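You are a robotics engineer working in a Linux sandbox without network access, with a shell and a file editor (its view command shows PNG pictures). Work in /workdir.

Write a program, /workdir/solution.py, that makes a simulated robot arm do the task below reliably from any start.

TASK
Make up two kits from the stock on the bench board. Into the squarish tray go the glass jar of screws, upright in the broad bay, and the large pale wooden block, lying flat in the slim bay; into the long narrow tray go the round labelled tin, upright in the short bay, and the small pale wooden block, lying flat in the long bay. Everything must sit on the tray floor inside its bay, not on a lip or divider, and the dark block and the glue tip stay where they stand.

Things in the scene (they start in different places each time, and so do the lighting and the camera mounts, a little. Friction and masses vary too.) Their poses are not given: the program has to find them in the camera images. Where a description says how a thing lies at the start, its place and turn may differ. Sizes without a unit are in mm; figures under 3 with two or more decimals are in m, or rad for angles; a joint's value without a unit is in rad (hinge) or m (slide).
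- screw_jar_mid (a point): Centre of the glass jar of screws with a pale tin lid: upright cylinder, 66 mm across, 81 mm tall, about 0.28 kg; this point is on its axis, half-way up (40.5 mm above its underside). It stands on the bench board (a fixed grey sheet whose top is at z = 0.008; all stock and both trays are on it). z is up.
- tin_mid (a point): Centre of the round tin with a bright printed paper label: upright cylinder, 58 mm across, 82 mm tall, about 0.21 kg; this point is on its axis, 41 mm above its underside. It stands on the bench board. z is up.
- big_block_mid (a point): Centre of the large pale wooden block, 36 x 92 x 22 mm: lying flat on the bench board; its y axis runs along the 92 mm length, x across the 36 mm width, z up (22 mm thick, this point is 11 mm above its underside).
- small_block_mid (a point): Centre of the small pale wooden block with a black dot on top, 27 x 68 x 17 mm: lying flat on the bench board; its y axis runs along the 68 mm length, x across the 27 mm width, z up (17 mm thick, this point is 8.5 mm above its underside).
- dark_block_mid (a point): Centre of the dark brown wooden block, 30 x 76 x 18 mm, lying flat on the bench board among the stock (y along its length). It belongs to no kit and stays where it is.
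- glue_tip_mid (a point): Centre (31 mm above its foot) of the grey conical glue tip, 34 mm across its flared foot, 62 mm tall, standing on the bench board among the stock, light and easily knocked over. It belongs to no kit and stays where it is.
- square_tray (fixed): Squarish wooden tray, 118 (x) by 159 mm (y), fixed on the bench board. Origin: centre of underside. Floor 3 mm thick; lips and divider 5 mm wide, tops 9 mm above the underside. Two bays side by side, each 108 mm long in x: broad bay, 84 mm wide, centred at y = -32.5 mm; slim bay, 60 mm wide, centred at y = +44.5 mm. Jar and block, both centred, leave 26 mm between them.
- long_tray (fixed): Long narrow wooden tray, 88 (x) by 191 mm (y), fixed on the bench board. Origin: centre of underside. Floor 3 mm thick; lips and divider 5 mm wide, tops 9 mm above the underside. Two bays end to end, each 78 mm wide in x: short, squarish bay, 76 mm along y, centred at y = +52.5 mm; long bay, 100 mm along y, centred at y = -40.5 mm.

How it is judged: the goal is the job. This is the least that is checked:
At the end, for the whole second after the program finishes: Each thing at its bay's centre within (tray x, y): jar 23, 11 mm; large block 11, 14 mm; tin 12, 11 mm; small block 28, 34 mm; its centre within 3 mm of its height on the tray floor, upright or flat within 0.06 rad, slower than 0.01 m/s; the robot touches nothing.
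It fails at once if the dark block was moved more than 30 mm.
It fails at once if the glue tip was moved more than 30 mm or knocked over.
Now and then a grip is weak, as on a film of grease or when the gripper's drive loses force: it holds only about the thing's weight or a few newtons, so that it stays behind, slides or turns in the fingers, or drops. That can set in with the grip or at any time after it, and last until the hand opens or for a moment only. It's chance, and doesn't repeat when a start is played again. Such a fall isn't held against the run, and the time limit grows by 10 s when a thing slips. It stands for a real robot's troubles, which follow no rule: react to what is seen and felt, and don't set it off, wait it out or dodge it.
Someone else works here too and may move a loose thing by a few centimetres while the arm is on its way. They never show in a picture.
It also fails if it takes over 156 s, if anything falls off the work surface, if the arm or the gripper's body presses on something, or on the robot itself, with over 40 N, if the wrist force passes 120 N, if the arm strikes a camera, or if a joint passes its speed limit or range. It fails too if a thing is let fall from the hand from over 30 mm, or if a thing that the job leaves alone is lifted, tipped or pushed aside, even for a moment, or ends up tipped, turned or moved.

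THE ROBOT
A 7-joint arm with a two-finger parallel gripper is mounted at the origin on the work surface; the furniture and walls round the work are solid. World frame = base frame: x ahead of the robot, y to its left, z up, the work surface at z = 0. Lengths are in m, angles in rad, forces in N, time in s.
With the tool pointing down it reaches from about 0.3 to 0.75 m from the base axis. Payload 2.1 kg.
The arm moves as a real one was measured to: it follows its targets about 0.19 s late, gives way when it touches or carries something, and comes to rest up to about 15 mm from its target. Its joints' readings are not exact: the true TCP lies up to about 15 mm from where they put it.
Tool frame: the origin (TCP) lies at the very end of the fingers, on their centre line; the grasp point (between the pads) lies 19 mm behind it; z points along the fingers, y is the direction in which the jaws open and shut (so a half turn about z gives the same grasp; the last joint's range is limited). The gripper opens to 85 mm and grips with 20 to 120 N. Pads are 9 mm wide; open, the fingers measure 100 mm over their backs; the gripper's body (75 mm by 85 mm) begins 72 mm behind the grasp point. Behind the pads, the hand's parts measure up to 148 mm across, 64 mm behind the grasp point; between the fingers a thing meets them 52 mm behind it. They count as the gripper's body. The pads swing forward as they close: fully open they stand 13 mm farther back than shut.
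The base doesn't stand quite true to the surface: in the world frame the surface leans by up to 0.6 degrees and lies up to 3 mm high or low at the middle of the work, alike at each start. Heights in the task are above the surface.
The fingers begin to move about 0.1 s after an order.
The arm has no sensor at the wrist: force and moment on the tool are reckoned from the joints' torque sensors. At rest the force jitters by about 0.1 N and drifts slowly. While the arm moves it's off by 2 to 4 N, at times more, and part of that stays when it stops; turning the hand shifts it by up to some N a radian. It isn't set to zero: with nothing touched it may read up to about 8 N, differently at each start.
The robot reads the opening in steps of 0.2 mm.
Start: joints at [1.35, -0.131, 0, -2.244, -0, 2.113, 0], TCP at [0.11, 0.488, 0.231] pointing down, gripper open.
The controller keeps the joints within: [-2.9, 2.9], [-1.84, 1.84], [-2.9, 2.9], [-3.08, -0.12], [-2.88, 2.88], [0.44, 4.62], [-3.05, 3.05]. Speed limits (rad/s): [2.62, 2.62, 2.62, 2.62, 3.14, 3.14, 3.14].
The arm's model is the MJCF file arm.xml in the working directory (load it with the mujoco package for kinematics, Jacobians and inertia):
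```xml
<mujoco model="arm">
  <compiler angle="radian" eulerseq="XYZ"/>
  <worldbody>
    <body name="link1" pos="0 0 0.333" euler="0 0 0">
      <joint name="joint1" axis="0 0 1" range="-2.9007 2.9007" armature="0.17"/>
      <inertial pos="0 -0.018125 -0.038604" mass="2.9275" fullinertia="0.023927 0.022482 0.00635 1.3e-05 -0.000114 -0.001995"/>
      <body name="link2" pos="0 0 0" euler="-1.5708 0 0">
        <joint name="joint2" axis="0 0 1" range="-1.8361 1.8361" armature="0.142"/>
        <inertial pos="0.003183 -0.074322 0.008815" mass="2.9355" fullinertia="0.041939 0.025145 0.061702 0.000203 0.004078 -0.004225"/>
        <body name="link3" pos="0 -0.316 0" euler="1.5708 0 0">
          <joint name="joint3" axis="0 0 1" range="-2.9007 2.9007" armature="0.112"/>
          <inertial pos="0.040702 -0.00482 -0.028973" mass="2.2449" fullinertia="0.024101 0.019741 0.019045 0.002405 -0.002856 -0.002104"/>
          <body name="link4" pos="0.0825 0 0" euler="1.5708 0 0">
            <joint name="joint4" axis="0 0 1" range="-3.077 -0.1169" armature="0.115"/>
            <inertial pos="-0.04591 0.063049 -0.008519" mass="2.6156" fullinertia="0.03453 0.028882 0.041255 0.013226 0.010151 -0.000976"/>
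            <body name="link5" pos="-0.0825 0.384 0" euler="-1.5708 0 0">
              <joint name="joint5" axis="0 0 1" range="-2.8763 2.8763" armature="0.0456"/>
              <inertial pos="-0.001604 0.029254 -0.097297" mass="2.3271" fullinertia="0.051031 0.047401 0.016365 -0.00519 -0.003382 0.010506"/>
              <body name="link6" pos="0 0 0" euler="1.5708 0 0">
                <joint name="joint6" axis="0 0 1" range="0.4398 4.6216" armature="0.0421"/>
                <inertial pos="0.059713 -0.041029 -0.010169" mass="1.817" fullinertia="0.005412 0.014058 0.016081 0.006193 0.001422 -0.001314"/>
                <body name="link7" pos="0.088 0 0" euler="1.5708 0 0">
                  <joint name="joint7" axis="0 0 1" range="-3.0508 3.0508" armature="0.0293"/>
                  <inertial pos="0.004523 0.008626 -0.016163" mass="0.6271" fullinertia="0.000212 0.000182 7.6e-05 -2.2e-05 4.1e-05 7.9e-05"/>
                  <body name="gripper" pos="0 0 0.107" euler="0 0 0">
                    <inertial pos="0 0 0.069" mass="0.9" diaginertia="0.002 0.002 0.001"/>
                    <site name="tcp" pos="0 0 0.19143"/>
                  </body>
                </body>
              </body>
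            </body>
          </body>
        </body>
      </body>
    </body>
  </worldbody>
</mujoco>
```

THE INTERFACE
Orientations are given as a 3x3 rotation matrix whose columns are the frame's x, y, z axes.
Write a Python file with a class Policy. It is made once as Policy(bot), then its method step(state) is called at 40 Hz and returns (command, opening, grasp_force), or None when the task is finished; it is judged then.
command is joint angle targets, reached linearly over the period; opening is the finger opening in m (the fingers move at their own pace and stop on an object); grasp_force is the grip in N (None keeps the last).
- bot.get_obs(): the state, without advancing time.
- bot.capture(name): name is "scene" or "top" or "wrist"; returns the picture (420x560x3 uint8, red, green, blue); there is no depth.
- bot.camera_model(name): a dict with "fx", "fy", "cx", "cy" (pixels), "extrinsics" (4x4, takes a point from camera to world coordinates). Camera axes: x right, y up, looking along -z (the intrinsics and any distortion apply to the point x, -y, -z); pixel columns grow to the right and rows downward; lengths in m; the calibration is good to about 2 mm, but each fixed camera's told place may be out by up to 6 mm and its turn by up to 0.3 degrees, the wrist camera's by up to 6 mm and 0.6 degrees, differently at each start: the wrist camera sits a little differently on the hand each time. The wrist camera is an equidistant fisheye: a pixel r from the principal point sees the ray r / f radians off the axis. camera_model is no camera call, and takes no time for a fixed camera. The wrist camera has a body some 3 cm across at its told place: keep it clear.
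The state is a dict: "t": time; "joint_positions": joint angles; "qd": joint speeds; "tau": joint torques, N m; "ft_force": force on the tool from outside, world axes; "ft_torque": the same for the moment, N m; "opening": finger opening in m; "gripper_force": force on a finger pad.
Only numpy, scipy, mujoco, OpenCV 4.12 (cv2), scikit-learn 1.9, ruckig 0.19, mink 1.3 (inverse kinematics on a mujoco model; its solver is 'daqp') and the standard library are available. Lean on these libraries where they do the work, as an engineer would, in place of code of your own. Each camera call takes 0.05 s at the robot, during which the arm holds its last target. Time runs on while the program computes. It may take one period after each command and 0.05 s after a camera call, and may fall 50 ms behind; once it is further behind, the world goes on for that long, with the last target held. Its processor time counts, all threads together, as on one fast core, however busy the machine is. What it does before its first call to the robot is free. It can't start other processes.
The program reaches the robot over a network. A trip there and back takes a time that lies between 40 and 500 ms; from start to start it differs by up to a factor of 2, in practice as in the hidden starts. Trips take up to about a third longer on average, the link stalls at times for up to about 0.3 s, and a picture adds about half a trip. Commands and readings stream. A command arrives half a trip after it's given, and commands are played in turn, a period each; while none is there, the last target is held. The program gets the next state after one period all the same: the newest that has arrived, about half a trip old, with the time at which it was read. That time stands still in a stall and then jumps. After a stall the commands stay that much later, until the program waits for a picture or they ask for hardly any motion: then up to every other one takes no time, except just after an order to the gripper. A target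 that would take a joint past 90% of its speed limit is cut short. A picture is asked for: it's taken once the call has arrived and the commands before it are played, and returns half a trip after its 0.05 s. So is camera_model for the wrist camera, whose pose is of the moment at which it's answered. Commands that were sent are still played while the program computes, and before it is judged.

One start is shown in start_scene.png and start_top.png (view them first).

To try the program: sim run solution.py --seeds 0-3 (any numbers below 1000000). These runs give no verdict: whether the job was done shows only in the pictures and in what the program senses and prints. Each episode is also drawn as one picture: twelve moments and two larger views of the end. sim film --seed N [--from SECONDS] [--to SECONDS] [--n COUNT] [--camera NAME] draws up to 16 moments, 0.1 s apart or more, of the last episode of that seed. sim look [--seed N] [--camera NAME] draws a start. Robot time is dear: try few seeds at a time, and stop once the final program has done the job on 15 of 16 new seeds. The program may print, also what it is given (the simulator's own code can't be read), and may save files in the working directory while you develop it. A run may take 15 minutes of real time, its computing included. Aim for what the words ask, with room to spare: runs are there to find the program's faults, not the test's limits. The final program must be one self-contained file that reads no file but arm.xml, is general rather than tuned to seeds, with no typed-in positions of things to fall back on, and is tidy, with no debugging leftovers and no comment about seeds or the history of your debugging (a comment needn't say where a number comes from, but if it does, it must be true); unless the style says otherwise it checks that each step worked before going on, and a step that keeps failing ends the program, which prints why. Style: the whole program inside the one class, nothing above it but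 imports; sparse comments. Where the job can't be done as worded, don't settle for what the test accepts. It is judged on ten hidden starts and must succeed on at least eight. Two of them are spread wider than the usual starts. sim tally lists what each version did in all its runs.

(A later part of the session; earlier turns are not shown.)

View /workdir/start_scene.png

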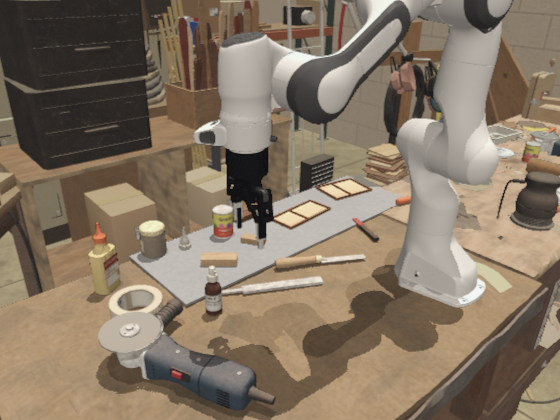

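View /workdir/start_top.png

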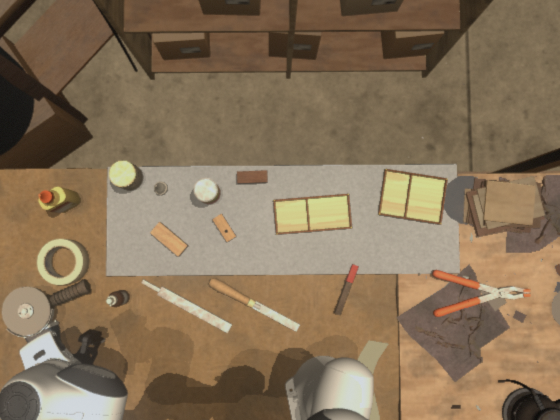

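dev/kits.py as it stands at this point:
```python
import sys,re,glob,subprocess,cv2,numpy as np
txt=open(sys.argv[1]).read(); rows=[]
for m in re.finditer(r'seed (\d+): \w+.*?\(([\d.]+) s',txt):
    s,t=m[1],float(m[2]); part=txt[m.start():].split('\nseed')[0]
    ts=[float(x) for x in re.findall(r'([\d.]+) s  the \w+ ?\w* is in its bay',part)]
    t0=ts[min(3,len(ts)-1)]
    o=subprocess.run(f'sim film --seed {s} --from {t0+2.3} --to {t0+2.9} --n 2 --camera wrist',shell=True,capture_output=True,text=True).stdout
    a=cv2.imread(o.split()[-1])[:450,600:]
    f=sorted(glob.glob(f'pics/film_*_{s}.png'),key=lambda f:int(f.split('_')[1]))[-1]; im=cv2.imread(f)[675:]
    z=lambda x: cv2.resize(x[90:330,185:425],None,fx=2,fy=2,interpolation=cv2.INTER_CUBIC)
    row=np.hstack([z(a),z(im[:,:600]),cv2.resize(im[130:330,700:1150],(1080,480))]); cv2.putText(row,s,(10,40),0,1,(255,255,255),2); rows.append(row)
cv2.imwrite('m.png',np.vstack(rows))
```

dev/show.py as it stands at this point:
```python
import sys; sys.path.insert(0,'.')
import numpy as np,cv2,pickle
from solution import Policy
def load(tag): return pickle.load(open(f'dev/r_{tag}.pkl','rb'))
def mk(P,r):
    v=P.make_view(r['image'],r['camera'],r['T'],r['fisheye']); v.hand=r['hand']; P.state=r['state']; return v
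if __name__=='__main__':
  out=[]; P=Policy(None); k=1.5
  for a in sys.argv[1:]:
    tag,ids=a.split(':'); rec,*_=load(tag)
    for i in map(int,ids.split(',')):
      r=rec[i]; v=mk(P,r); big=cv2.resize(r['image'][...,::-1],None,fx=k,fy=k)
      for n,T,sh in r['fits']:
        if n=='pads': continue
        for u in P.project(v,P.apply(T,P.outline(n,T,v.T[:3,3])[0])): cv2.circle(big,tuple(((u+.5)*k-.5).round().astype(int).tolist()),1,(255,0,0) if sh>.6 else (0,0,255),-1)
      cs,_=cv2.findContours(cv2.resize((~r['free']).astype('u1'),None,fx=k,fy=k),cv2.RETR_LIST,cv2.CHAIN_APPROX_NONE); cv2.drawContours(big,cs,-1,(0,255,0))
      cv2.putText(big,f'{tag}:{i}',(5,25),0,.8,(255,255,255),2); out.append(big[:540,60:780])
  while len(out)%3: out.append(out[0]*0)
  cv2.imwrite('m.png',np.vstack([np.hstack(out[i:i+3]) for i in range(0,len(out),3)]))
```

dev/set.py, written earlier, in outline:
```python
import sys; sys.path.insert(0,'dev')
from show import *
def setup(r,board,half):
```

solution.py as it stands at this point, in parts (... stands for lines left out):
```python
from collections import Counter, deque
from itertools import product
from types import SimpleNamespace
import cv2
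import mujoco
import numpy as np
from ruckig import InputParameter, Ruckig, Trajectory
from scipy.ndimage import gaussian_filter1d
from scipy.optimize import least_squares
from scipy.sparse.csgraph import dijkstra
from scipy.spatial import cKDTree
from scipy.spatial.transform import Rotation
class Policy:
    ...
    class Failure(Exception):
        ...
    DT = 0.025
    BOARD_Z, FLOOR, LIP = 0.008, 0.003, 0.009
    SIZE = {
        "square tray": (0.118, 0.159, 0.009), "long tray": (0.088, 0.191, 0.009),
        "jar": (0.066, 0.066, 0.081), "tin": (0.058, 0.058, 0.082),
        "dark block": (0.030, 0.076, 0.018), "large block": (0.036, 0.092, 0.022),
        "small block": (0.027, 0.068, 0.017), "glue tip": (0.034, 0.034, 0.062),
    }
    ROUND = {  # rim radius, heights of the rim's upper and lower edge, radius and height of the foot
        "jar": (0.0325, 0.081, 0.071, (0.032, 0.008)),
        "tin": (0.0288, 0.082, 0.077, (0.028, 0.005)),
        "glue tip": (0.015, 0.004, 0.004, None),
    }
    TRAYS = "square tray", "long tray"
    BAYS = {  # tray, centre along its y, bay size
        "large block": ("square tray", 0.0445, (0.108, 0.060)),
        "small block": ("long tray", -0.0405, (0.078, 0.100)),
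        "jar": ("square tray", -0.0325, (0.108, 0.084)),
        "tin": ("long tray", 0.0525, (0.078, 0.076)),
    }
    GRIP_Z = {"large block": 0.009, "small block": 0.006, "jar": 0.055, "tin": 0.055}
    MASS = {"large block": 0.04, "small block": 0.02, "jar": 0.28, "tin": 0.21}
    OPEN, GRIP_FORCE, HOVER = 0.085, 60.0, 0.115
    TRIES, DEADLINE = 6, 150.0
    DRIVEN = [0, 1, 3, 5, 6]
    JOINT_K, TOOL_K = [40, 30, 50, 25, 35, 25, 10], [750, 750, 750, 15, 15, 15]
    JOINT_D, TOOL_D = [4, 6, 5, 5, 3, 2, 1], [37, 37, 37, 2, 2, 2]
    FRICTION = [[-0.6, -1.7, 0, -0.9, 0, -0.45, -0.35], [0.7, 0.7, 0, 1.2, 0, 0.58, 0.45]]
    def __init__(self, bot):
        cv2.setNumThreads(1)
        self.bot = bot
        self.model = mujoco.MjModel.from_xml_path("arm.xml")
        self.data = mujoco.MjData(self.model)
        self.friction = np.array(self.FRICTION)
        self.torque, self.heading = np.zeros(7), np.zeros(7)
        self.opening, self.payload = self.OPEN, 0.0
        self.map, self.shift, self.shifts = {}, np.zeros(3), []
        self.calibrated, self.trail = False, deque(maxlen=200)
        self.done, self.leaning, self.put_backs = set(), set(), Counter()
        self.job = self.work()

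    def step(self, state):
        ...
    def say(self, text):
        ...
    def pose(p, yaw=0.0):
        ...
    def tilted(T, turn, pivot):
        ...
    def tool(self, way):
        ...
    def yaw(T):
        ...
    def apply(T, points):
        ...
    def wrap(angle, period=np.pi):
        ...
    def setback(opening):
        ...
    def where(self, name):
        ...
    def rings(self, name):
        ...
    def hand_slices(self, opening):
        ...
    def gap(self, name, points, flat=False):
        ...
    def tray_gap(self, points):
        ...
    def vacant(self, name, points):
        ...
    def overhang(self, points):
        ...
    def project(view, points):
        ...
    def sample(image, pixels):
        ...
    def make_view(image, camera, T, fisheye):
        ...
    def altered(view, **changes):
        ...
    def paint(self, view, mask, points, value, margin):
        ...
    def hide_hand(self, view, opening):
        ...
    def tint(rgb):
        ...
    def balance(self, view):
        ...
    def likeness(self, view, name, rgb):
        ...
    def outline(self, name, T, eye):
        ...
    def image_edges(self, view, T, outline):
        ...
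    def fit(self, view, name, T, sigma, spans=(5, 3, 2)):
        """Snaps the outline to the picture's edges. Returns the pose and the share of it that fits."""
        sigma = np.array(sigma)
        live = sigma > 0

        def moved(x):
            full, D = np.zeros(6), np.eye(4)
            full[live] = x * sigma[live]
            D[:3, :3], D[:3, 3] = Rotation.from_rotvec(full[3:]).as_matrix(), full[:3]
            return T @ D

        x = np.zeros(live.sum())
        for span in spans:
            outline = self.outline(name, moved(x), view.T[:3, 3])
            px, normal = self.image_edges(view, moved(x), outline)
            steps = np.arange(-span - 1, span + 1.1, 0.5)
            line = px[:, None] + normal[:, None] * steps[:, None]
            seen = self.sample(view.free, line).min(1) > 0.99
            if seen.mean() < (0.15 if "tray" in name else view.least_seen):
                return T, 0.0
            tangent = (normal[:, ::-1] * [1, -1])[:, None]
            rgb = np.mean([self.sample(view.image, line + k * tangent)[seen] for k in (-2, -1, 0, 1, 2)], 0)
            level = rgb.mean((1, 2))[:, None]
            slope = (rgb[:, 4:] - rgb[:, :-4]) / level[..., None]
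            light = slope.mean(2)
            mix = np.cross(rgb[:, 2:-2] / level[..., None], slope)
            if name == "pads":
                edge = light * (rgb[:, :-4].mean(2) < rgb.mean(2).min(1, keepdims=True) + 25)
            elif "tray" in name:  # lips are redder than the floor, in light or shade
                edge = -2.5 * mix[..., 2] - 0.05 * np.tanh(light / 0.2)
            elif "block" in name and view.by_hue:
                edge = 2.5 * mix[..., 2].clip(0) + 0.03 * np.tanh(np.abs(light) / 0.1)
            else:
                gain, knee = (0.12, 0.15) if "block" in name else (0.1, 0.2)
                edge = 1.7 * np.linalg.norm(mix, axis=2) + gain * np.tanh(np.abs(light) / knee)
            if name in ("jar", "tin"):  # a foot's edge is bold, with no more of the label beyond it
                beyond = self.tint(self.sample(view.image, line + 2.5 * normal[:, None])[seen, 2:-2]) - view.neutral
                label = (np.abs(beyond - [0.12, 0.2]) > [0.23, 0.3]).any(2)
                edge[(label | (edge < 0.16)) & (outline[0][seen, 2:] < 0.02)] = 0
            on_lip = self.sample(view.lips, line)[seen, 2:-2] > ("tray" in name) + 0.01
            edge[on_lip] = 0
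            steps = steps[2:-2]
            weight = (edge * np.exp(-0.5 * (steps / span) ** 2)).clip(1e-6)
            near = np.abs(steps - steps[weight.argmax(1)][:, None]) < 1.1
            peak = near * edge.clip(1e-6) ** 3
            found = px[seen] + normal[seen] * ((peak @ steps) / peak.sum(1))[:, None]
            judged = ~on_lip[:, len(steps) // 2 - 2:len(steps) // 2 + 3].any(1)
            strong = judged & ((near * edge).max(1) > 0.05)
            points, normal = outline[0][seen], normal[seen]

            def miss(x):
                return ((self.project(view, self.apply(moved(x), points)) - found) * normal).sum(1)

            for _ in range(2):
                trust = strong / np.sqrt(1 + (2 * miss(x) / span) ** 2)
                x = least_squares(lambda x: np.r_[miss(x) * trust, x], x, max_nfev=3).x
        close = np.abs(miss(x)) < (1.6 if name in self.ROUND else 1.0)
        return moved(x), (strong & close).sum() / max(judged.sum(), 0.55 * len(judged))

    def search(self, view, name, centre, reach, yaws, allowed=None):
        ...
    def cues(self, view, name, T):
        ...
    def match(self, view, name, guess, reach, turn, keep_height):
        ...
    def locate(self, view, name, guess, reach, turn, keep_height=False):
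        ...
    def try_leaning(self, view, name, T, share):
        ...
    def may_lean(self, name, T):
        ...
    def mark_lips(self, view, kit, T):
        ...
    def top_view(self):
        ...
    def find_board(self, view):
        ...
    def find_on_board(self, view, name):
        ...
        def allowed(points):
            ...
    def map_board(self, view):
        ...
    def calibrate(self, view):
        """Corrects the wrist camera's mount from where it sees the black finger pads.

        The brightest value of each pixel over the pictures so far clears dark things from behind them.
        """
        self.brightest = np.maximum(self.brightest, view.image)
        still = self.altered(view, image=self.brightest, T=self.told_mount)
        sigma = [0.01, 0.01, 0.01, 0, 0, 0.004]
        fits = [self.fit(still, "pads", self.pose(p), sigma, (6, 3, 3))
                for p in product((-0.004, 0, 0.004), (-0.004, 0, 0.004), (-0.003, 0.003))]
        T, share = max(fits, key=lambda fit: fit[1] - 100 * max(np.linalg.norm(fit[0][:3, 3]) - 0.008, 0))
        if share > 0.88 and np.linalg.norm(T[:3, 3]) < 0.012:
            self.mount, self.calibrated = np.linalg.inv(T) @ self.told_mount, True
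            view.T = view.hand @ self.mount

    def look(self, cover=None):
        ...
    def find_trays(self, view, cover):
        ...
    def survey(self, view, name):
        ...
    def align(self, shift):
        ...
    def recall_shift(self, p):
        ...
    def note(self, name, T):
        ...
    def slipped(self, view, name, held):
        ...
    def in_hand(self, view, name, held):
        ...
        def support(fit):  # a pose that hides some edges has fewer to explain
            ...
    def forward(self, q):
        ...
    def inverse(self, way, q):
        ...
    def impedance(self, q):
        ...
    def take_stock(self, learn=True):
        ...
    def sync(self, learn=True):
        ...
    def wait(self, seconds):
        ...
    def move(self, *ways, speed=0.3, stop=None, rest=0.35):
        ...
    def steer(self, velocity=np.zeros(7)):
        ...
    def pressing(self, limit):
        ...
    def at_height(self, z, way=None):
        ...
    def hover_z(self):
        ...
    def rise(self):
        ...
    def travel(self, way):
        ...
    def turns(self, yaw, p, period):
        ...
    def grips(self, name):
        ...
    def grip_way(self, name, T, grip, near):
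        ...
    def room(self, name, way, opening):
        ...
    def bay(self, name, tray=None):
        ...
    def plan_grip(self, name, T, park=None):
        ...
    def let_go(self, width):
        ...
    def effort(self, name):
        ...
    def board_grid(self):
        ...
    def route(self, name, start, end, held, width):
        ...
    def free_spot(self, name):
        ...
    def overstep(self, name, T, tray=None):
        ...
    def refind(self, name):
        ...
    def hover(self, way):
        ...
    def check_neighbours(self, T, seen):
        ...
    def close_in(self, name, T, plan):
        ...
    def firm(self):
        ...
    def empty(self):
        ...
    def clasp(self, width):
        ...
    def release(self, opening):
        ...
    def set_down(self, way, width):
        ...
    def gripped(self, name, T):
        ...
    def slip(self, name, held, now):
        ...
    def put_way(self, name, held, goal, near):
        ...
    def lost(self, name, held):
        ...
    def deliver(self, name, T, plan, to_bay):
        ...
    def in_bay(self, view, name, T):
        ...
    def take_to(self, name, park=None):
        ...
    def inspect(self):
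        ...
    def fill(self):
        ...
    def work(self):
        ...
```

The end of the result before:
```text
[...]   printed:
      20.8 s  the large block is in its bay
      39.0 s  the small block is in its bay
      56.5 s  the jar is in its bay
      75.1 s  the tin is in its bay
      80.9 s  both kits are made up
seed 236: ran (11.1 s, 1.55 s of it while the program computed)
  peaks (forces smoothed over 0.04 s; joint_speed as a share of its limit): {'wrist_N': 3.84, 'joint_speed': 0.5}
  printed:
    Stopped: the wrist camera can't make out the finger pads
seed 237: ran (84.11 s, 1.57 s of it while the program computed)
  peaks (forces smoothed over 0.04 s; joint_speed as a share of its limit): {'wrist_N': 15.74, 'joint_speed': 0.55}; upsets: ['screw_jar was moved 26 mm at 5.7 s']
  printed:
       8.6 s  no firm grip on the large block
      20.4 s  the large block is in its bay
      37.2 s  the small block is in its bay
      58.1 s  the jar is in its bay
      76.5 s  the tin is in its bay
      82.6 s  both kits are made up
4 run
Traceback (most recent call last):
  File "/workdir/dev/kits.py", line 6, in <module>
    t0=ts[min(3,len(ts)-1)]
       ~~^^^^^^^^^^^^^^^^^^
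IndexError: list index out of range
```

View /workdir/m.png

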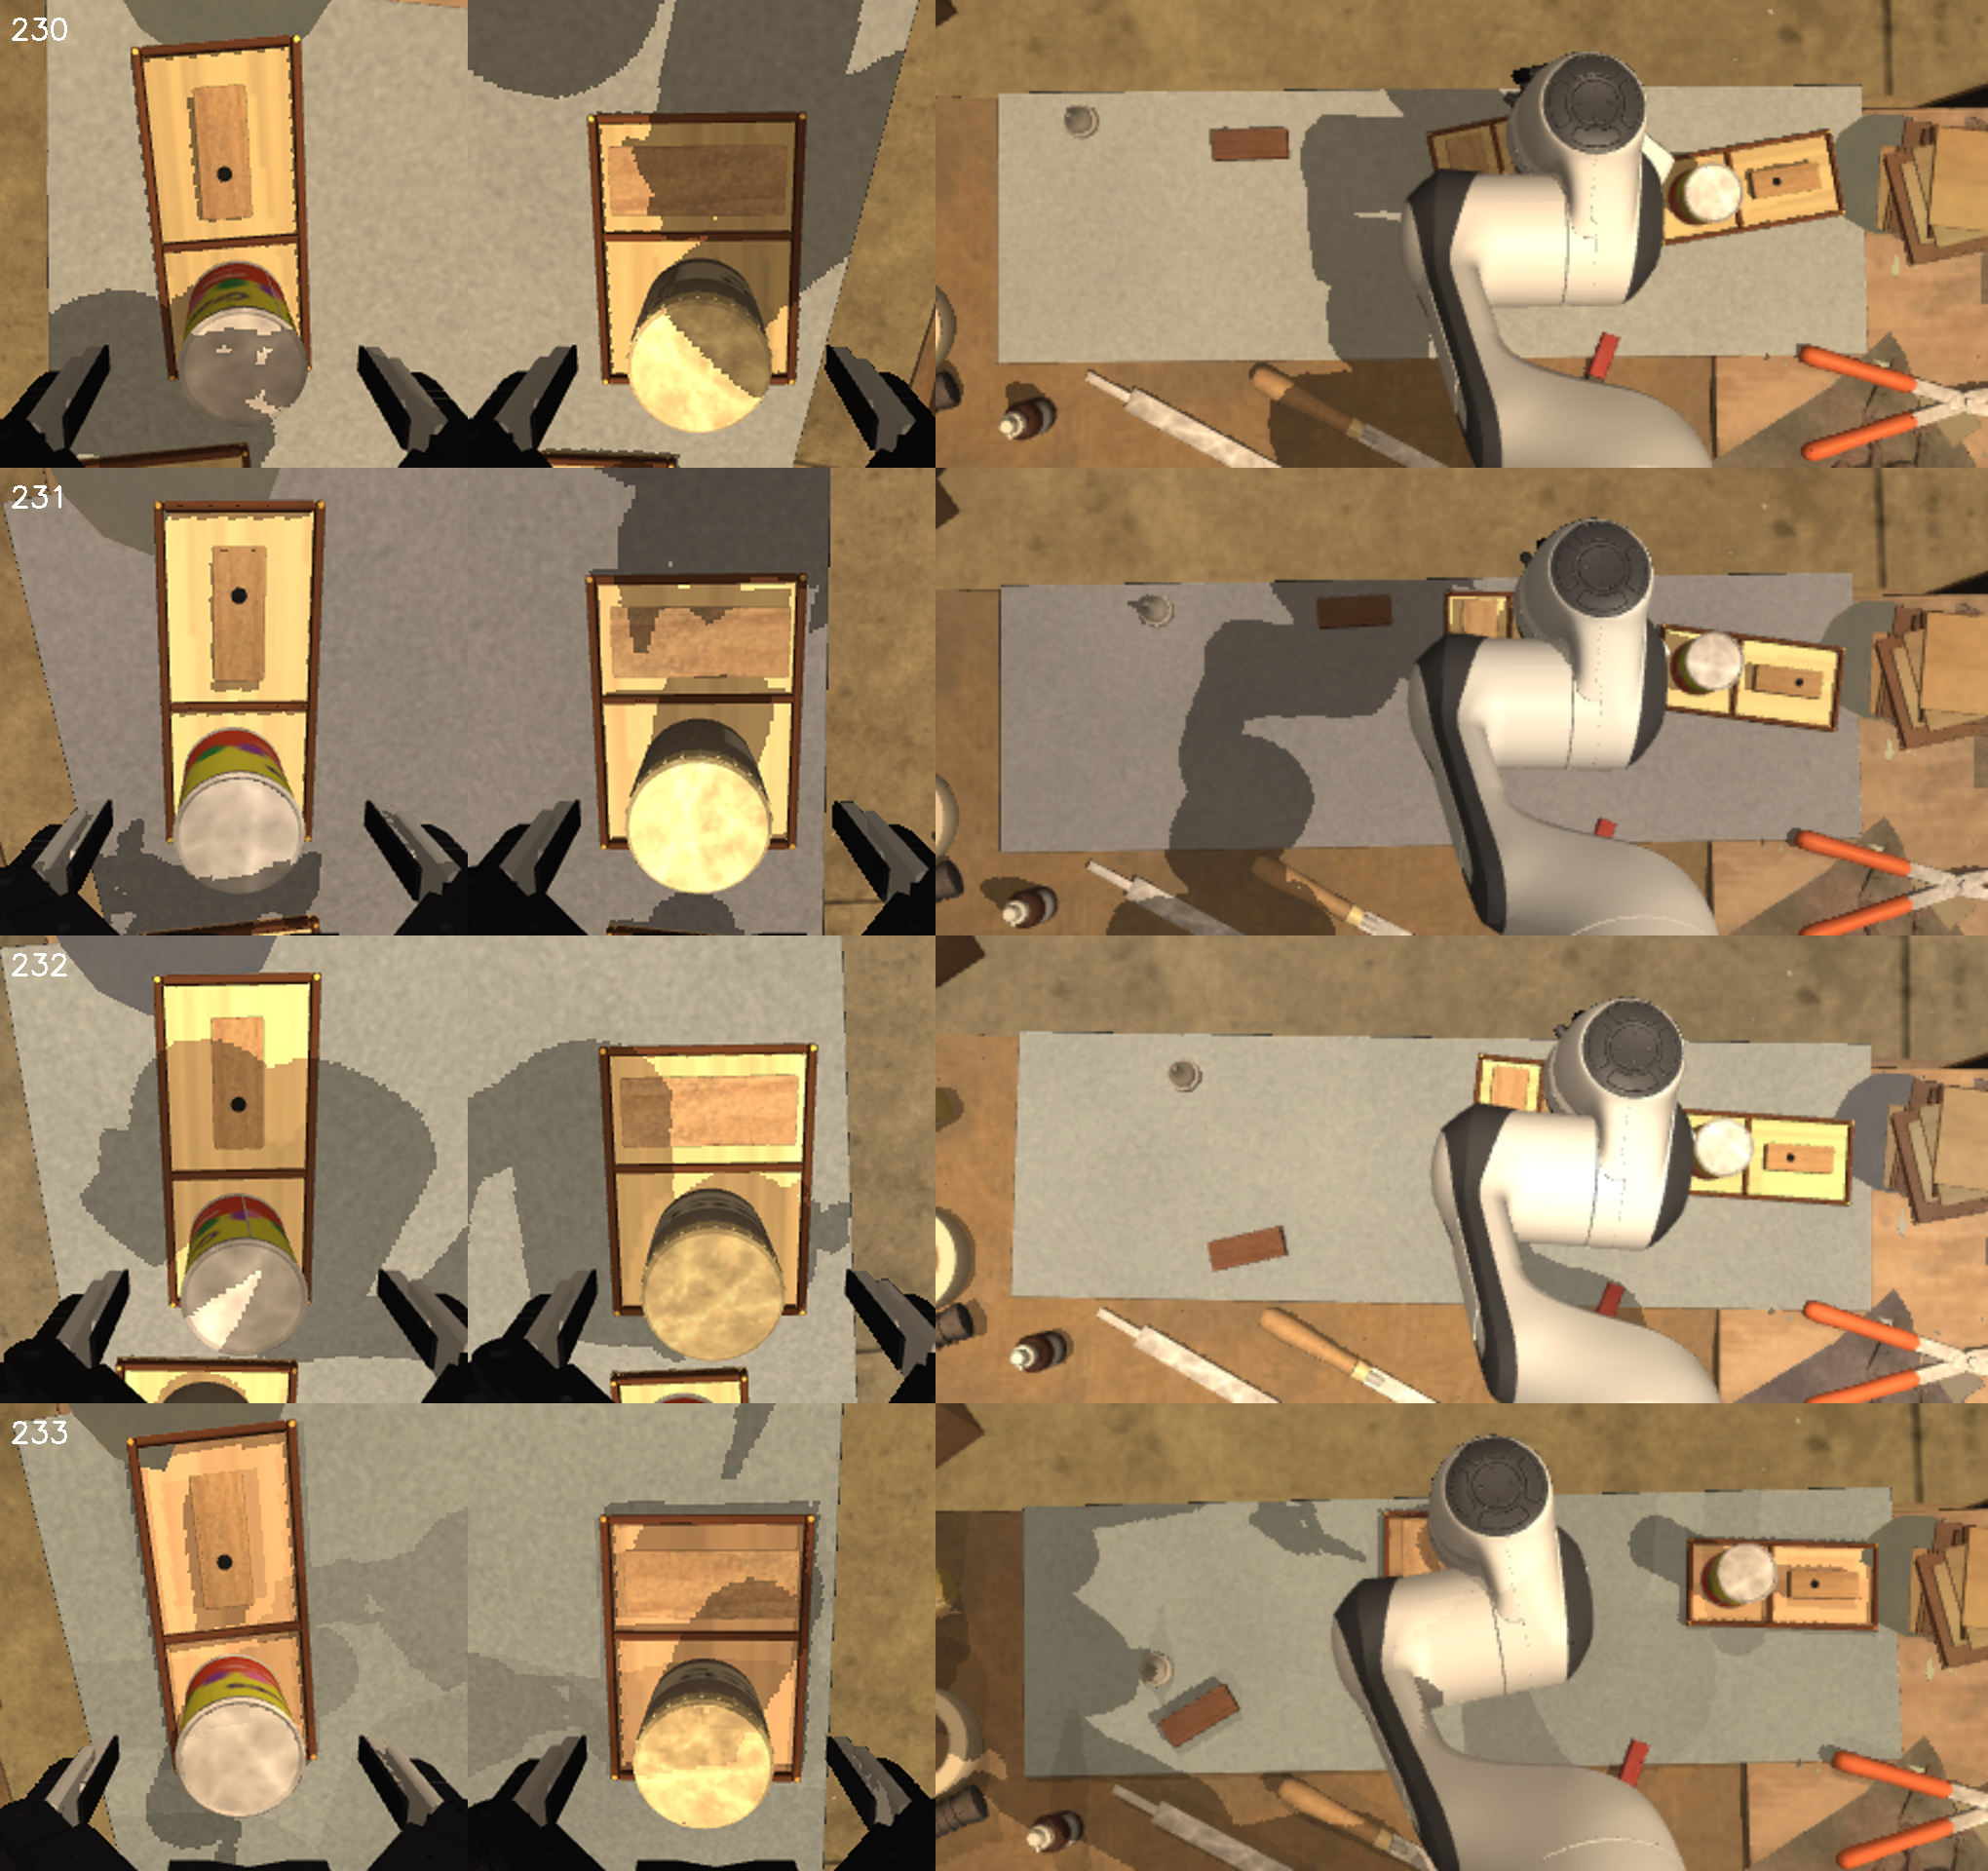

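```bash
cd /workdir && sed -i 's/    t0=ts/    if not ts: continue\n    t0=ts/' dev/kits.py && python dev/kits.py dev/final_g.txt; cp m.png m2.png; cat solution.py dev/tail.py > debug.py; cat >> debug.py <<'E'
VERB=0
Logged=Policy
class Policy(Logged):
    def survey(s,*a): raise s.Failure('calibrated')
    def calibrate(s,v):
        super().calibrate(v); s.rec[v.i].update(bright=s.brightest.copy(),told=s.told_mount)
E
sim run debug.py --seeds 236; tag=$(ls -t dev/r_* | head -1 | sed 's/.*r_//;s/.pkl//'); cat > dev/cal2.py <<'E'
import sys; sys.path.insert(0,'dev')
from show import *
np.set_printoptions(suppress=True,precision=1,linewidth=200)
rec,*_=load(sys.argv[1]); out=[]; P=Policy(None)
for r in (rec[1],rec[-1]):
    v=mk(P,r); v.T=r['told']; k=5; big=cv2.resize((r['bright'][...,::-1]-8).clip(0,255).astype('u1'),None,fx=k,fy=k,interpolation=cv2.INTER_CUBIC)
    f=sorted([x for x in r['fits'] if x[0]=='pads'],key=lambda x:-x[2]); print([(round(float(x[2]),2),x[1][:3,3]*1e3) for x in f[:5]])
    T=f[0][1]
    for u in P.project(v,P.apply(T,P.outline('pads',T,0)[0])): cv2.circle(big,tuple(((u+.5)*k-.5).round().astype(int).tolist()),2,(0,0,255),-1)
    out.append(big[1050:1750,600:2300])
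cv2.imwrite('m.png',np.vstack(out))
E
python dev/cal2.py $tag; grep -h "cal " dev/log_*
```

View /workdir/m.png

View /workdir/m2.png

```text
seed 236: ran (11.06 s, 1.38 s of it while the program computed)
  peaks (forces smoothed over 0.04 s; joint_speed as a share of its limit): {'wrist_N': 3.84, 'joint_speed': 0.49}
  printed:
       cal False 0.83 [ -68.     4.9 -171.3] [ -68.     4.9 -171.3]
       cal False 0.83 [ -68.     4.9 -171.3] [ -68.     4.9 -171.3]
       cal False 0.83 [ -68.     4.9 -171.3] [ -68.     4.9 -171.3]
       cal False 0.82 [ -68.     4.9 -171.3] [ -68.     4.9 -171.3]
    Stopped: the wrist camera can't make out the finger pads
    tag 9600 friction [[-0.03, -1.7, 0.0, -0.45, 0.0, -0.33, -0.28], [0.79, 0.25, 0.0, 2.16, 0.0, 0.76, 0.43]]
seed 236 drawn, picture: /workdir/pics/film_69_236.png
1 run
[(0.83, array([ 3.6, -3.7, -1.8])), (0.82, array([ 3.6, -3.8, -1.8])), (0.82, array([ 3.6, -3.8, -1.8])), (0.82, array([ 3.6, -3.8, -1.8])), (0.82, array([ 3.6, -3.8, -1.7]))]
[(0.82, array([ 3.6, -3.8, -2. ])), (0.8, array([ 3.6, -3.8, -1.9])), (0.8, array([ 3.6, -3.8, -1.9])), (0.78, array([ 3.6, -3.8, -2. ])), (0.78, array([ 3.6, -3.8, -1.9]))]
   cal True 1.0 [ -68.     4.9 -171.3] [ -71.     6.  -170.4]
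   cal 1.0 [ -68.     4.9 -171.3] [ -64.3    7.3 -174.3]
   cal True 1.0 [ -68.     4.9 -171.3] [ -68.7    6.  -170.4]
   cal True 0.97 [ -68.     4.9 -171.3] [ -73.2    7.8 -173.8]
   cal True 1.0 [ -68.     4.9 -171.3] [ -68.8    4.  -170.1]
   cal True 0.98 [ -68.     4.9 -171.3] [ -71.4    8.8 -172.3]
   cal True 1.0 [ -68.     4.9 -171.3] [ -70.1    6.6 -167. ]
   cal True 1.0 [ -68.     4.9 -171.3] [ -66.2    5.1 -176.6]
   cal True 1.0 [ -68.     4.9 -171.3] [ -63.9    2.  -171.3]
   cal False [ -68.     4.9 -171.3] [ -68.     4.9 -171.3]
   cal True [ -68.     4.9 -171.3] [ -67.3    6.  -177.3]
   cal False 0.87 [ -68.     4.9 -171.3] [ -68.     4.9 -171.3]
   cal True 0.92 [ -68.     4.9 -171.3] [ -71.2    1.7 -171.6]
   cal True 0.9 [ -68.     4.9 -171.3] [ -72.2    5.2 -172.3]
   cal True 1.0 [ -68.     4.9 -171.3] [ -73.3    4.4 -169.7]
   cal 1.0 [ -68.     4.9 -171.3] [ -68.4    5.9 -169.5]
   cal 1.0 [ -68.     4.9 -171.3] [ -73.     6.9 -173. ]
   cal True 0.95 [ -68.     4.9 -171.3] [ -67.6    5.8 -176.1]
   cal True 1.0 [ -68.     4.9 -171.3] [ -70.9    8.4 -172.5]
   cal True 0.97 [ -68.     4.9 -171.3] [ -68.9    7.4 -167.1]
   cal False 0.83 [ -68.     4.9 -171.3] [ -68.     4.9 -171.3]
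   cal False 0.83 [ -68.     4.9 -171.3] [ -68.     4.9 -171.3]
   cal False 0.83 [ -68.     4.9 -171.3] [ -68.     4.9 -171.3]
   cal False 0.82 [ -68.     4.9 -171.3] [ -68.     4.9 -171.3]
   cal True 1.0 [ -68.     4.9 -171.3] [ -65.2    4.9 -167.4]
   cal True 1.0 [ -68.     4.9 -171.3] [ -71.6    5.5 -175.3]
```

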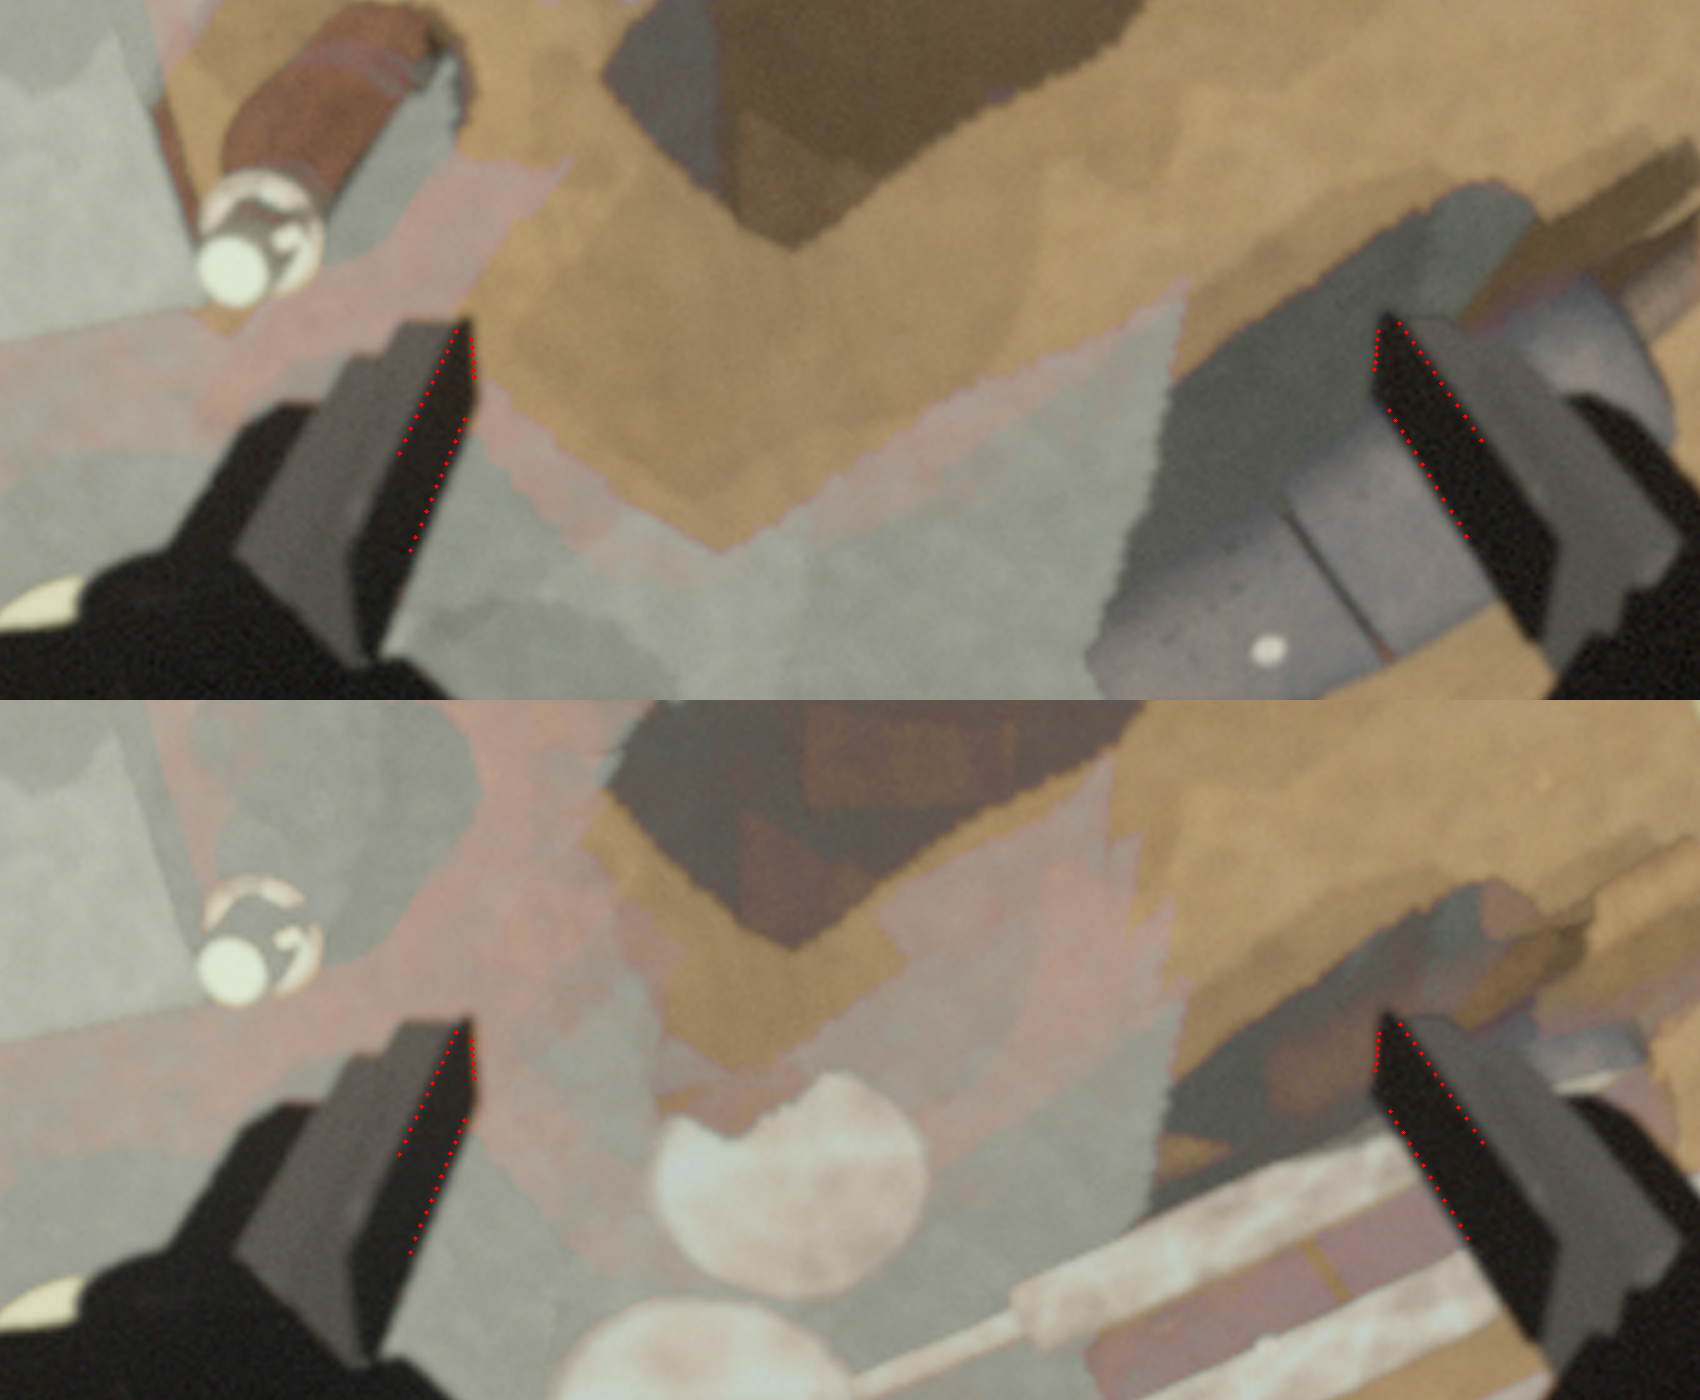

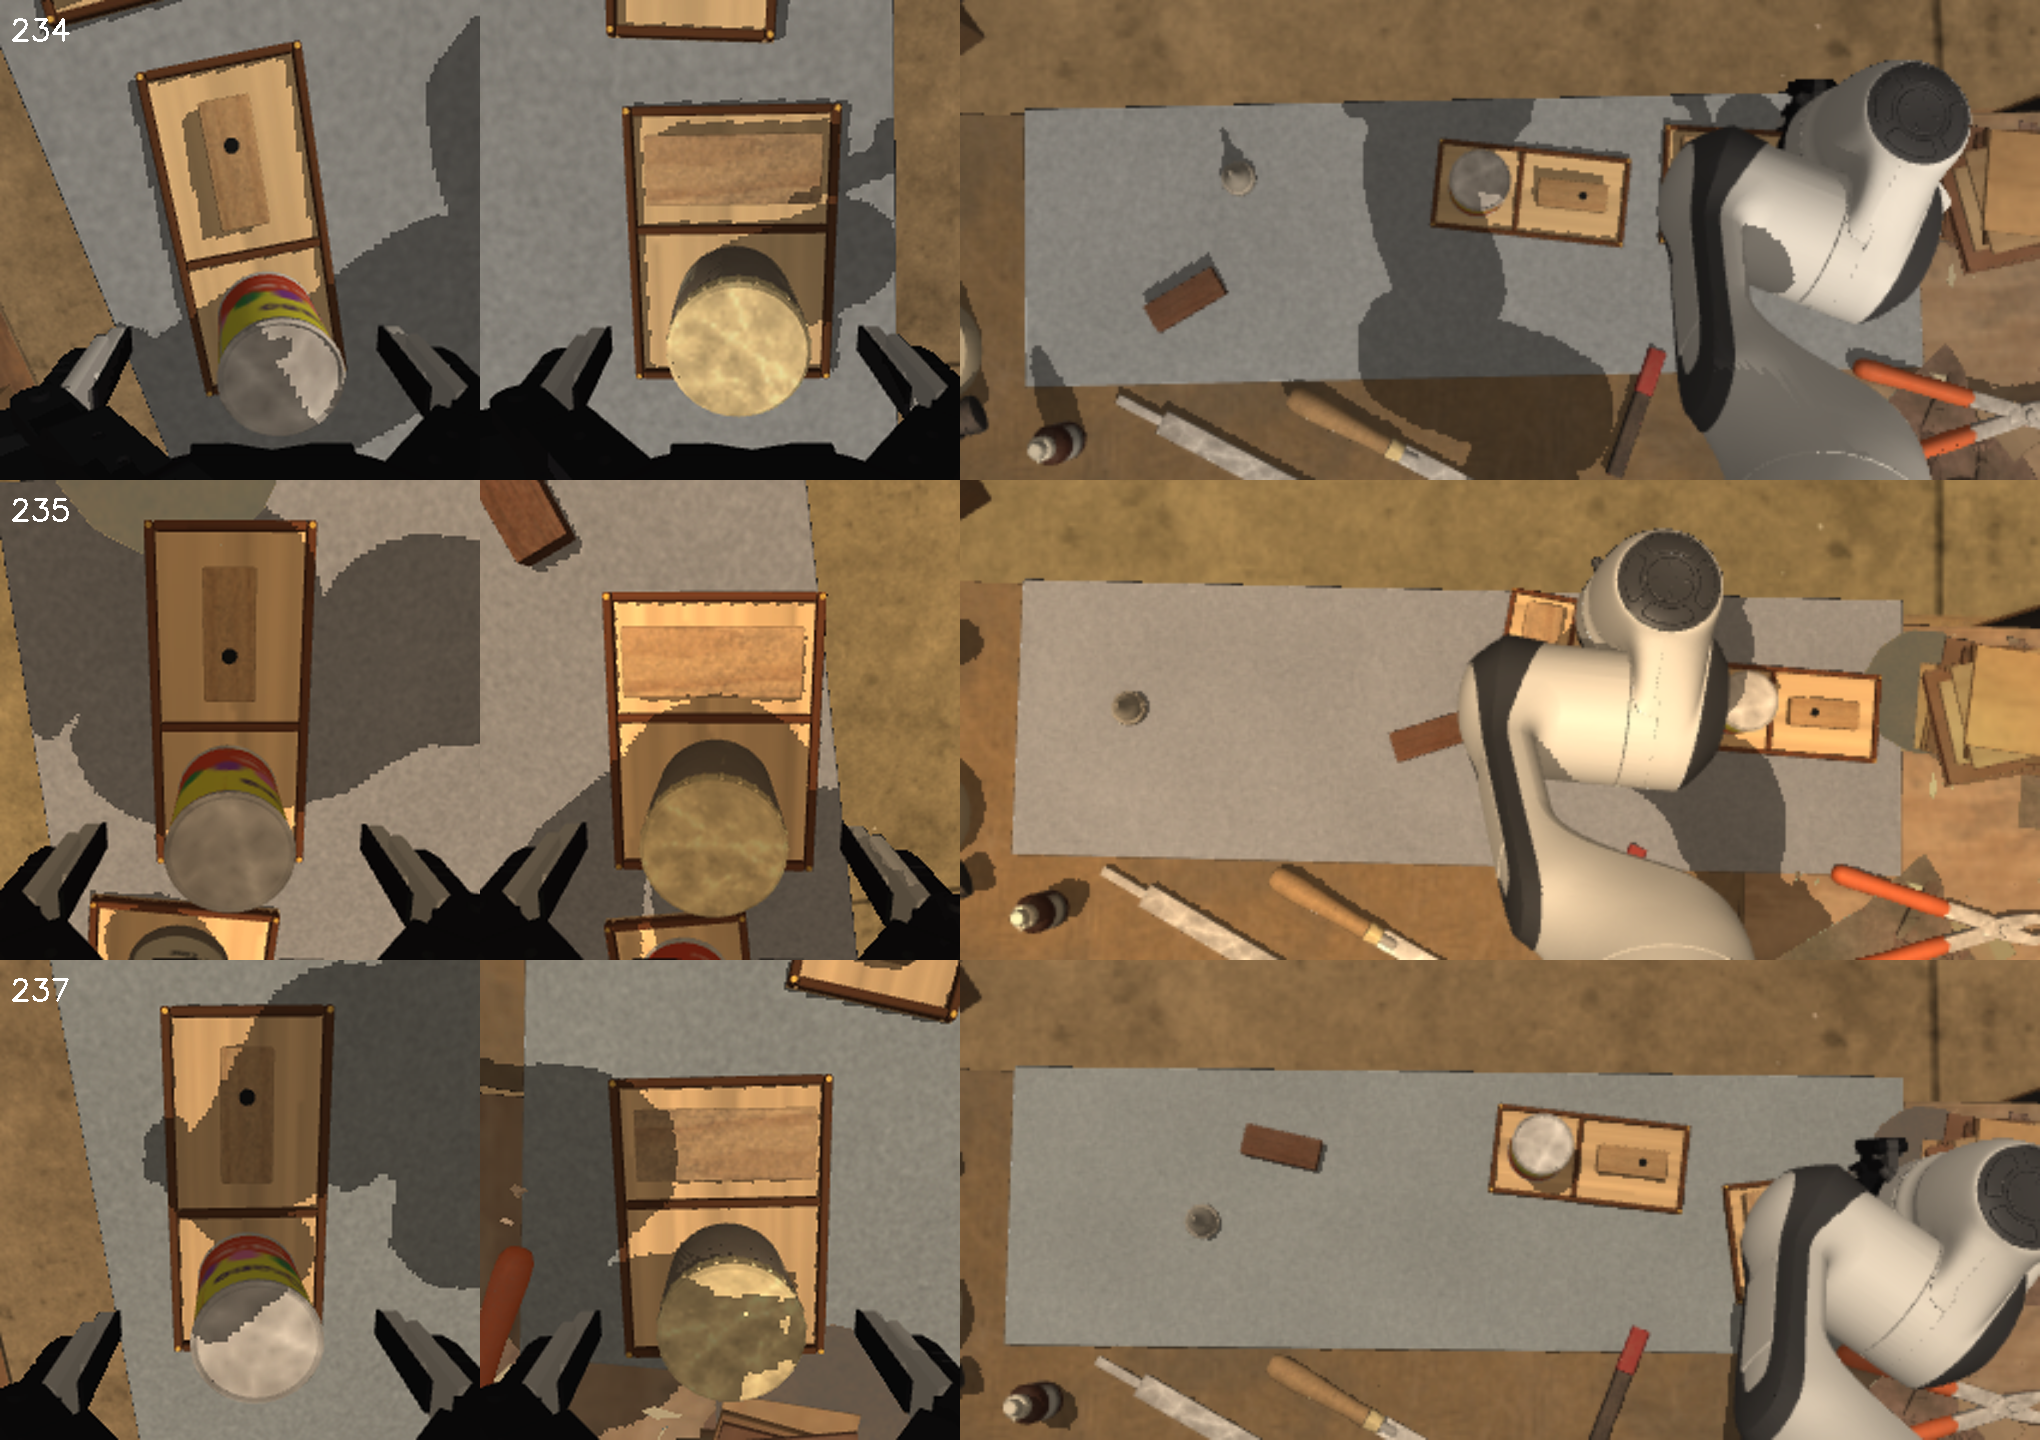

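```bash
cd /workdir && sed -i 's/close = np.abs(miss(x)) < (1.6 if name in self.ROUND else 1.0)/close = np.abs(miss(x)) < (1.6 if name in self.ROUND or name == "pads" else 1.0)/' solution.py && cat > dev/cal3.py <<'E'
import sys; sys.path.insert(0,'dev')
from set import *
from itertools import product
np.set_printoptions(suppress=True,precision=1,linewidth=200)
told=load('9600')[0][1]['told']
for tag in TAGS+['3070','9994','9600']:
  rec,*_=load(tag); rs=[r for r in rec if r['fisheye'] and r['state']['opening']>.0845]; s=tag
  for im in (rs[0]['image'],np.maximum(rs[0]['image'],rs[min(2,len(rs)-1)]['image'])):
    P=Policy(None); v=mk(P,dict(rs[0],image=im)); v.T=told
    F=[P.fit(v,'pads',P.pose(p),[.01,.01,.01,0,0,.004],(6,3,3)) for p in product((-.004,0,.004),(-.004,0,.004),(-.003,.003))]
    T,sh=max(F,key=lambda f:f[1]-100*max(np.linalg.norm(f[0][:3,3])-.008,0))
    w=[f[1] for f in F if np.linalg.norm((f[0]-T)[:3,3])>.002]
    s+=f' | {sh:.2f} {T[:3,3]*1e3} wrong {max(w+[0]):.2f}'
  print(s)
E
python dev/cal3.py
```

```text
1312 | 1.00 [ 3.2 -1.4 -0.6] wrong 0.72 | 1.00 [ 3.1 -1.4 -1.4] wrong 0.75
1504 | 1.00 [-3.6 -2.2  3. ] wrong 0.90 | 1.00 [-3.7 -2.2  2.9] wrong 0.98
1917 | 1.00 [ 0.7 -1.2 -1.1] wrong 0.80 | 1.00 [ 0.6 -1.2 -1.2] wrong 0.73
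2260 | 1.00 [ 5.3 -2.7  2.3] wrong 0.70 | 1.00 [ 5.3 -2.7  2.4] wrong 0.73
251 | 1.00 [ 0.8  0.7 -1. ] wrong 0.87 | 1.00 [ 0.8  0.7 -1. ] wrong 0.85
397 | 1.00 [ 2.2 -1.5 -4.5] wrong 0.78 | 1.00 [ 2.3 -1.4 -4. ] wrong 0.78
451 | 1.00 [-1.8 -0.1  5.4] wrong 0.97 | 1.00 [-1.8 -0.1  5.5] wrong 0.93
5493 | 1.00 [-4.   2.9 -0. ] wrong 0.65 | 1.00 [-4.   2.9  0.1] wrong 0.93
6000 | 1.00 [3.4 3.  0.4] wrong 0.67 | 1.00 [3.  2.9 0.8] wrong 0.70
6702 | 1.00 [ 4.3 -0.1  1. ] wrong 0.60 | 1.00 [ 4.3 -0.2  0.8] wrong 0.60
7036 | 1.00 [ 5.3  0.5 -1.4] wrong 0.75 | 1.00 [ 5.3  0.5 -1.3] wrong 0.73
785 | 1.00 [ 0.4 -1.1 -1.7] wrong 0.75 | 1.00 [ 0.4 -1.1 -1.8] wrong 0.77
8005 | 1.00 [ 4.9 -1.6  1.7] wrong 0.73 | 1.00 [ 4.9 -1.6  1.3] wrong 0.72
8959 | 0.95 [-0.  -1.1  6. ] wrong 0.95 | 1.00 [-0.7 -1.   5.9] wrong 1.00
8995 | 1.00 [ 2.9 -3.5  1.5] wrong 0.60 | 1.00 [ 2.9 -3.4  1.3] wrong 0.60
9253 | 1.00 [ 0.9 -2.7 -3.8] wrong 0.70 | 1.00 [ 0.9 -2.7 -3.5] wrong 0.72
9891 | 1.00 [-2.8  0.2 -3.7] wrong 1.00 | 1.00 [-2.7  0.2 -3.6] wrong 1.00
3070 | 1.00 [ 4.3 -4.3  1.8] wrong 0.67 | 1.00 [ 4.3 -4.3  1.9] wrong 0.92
9994 | 1.00 [ 3.7 -0.5  3.8] wrong 0.72 | 1.00 [ 3.6 -0.5  3.9] wrong 0.73
9600 | 1.00 [ 3.9 -3.9 -1.5] wrong 0.67 | 1.00 [ 3.9 -3.9 -1.7] wrong 0.60
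```

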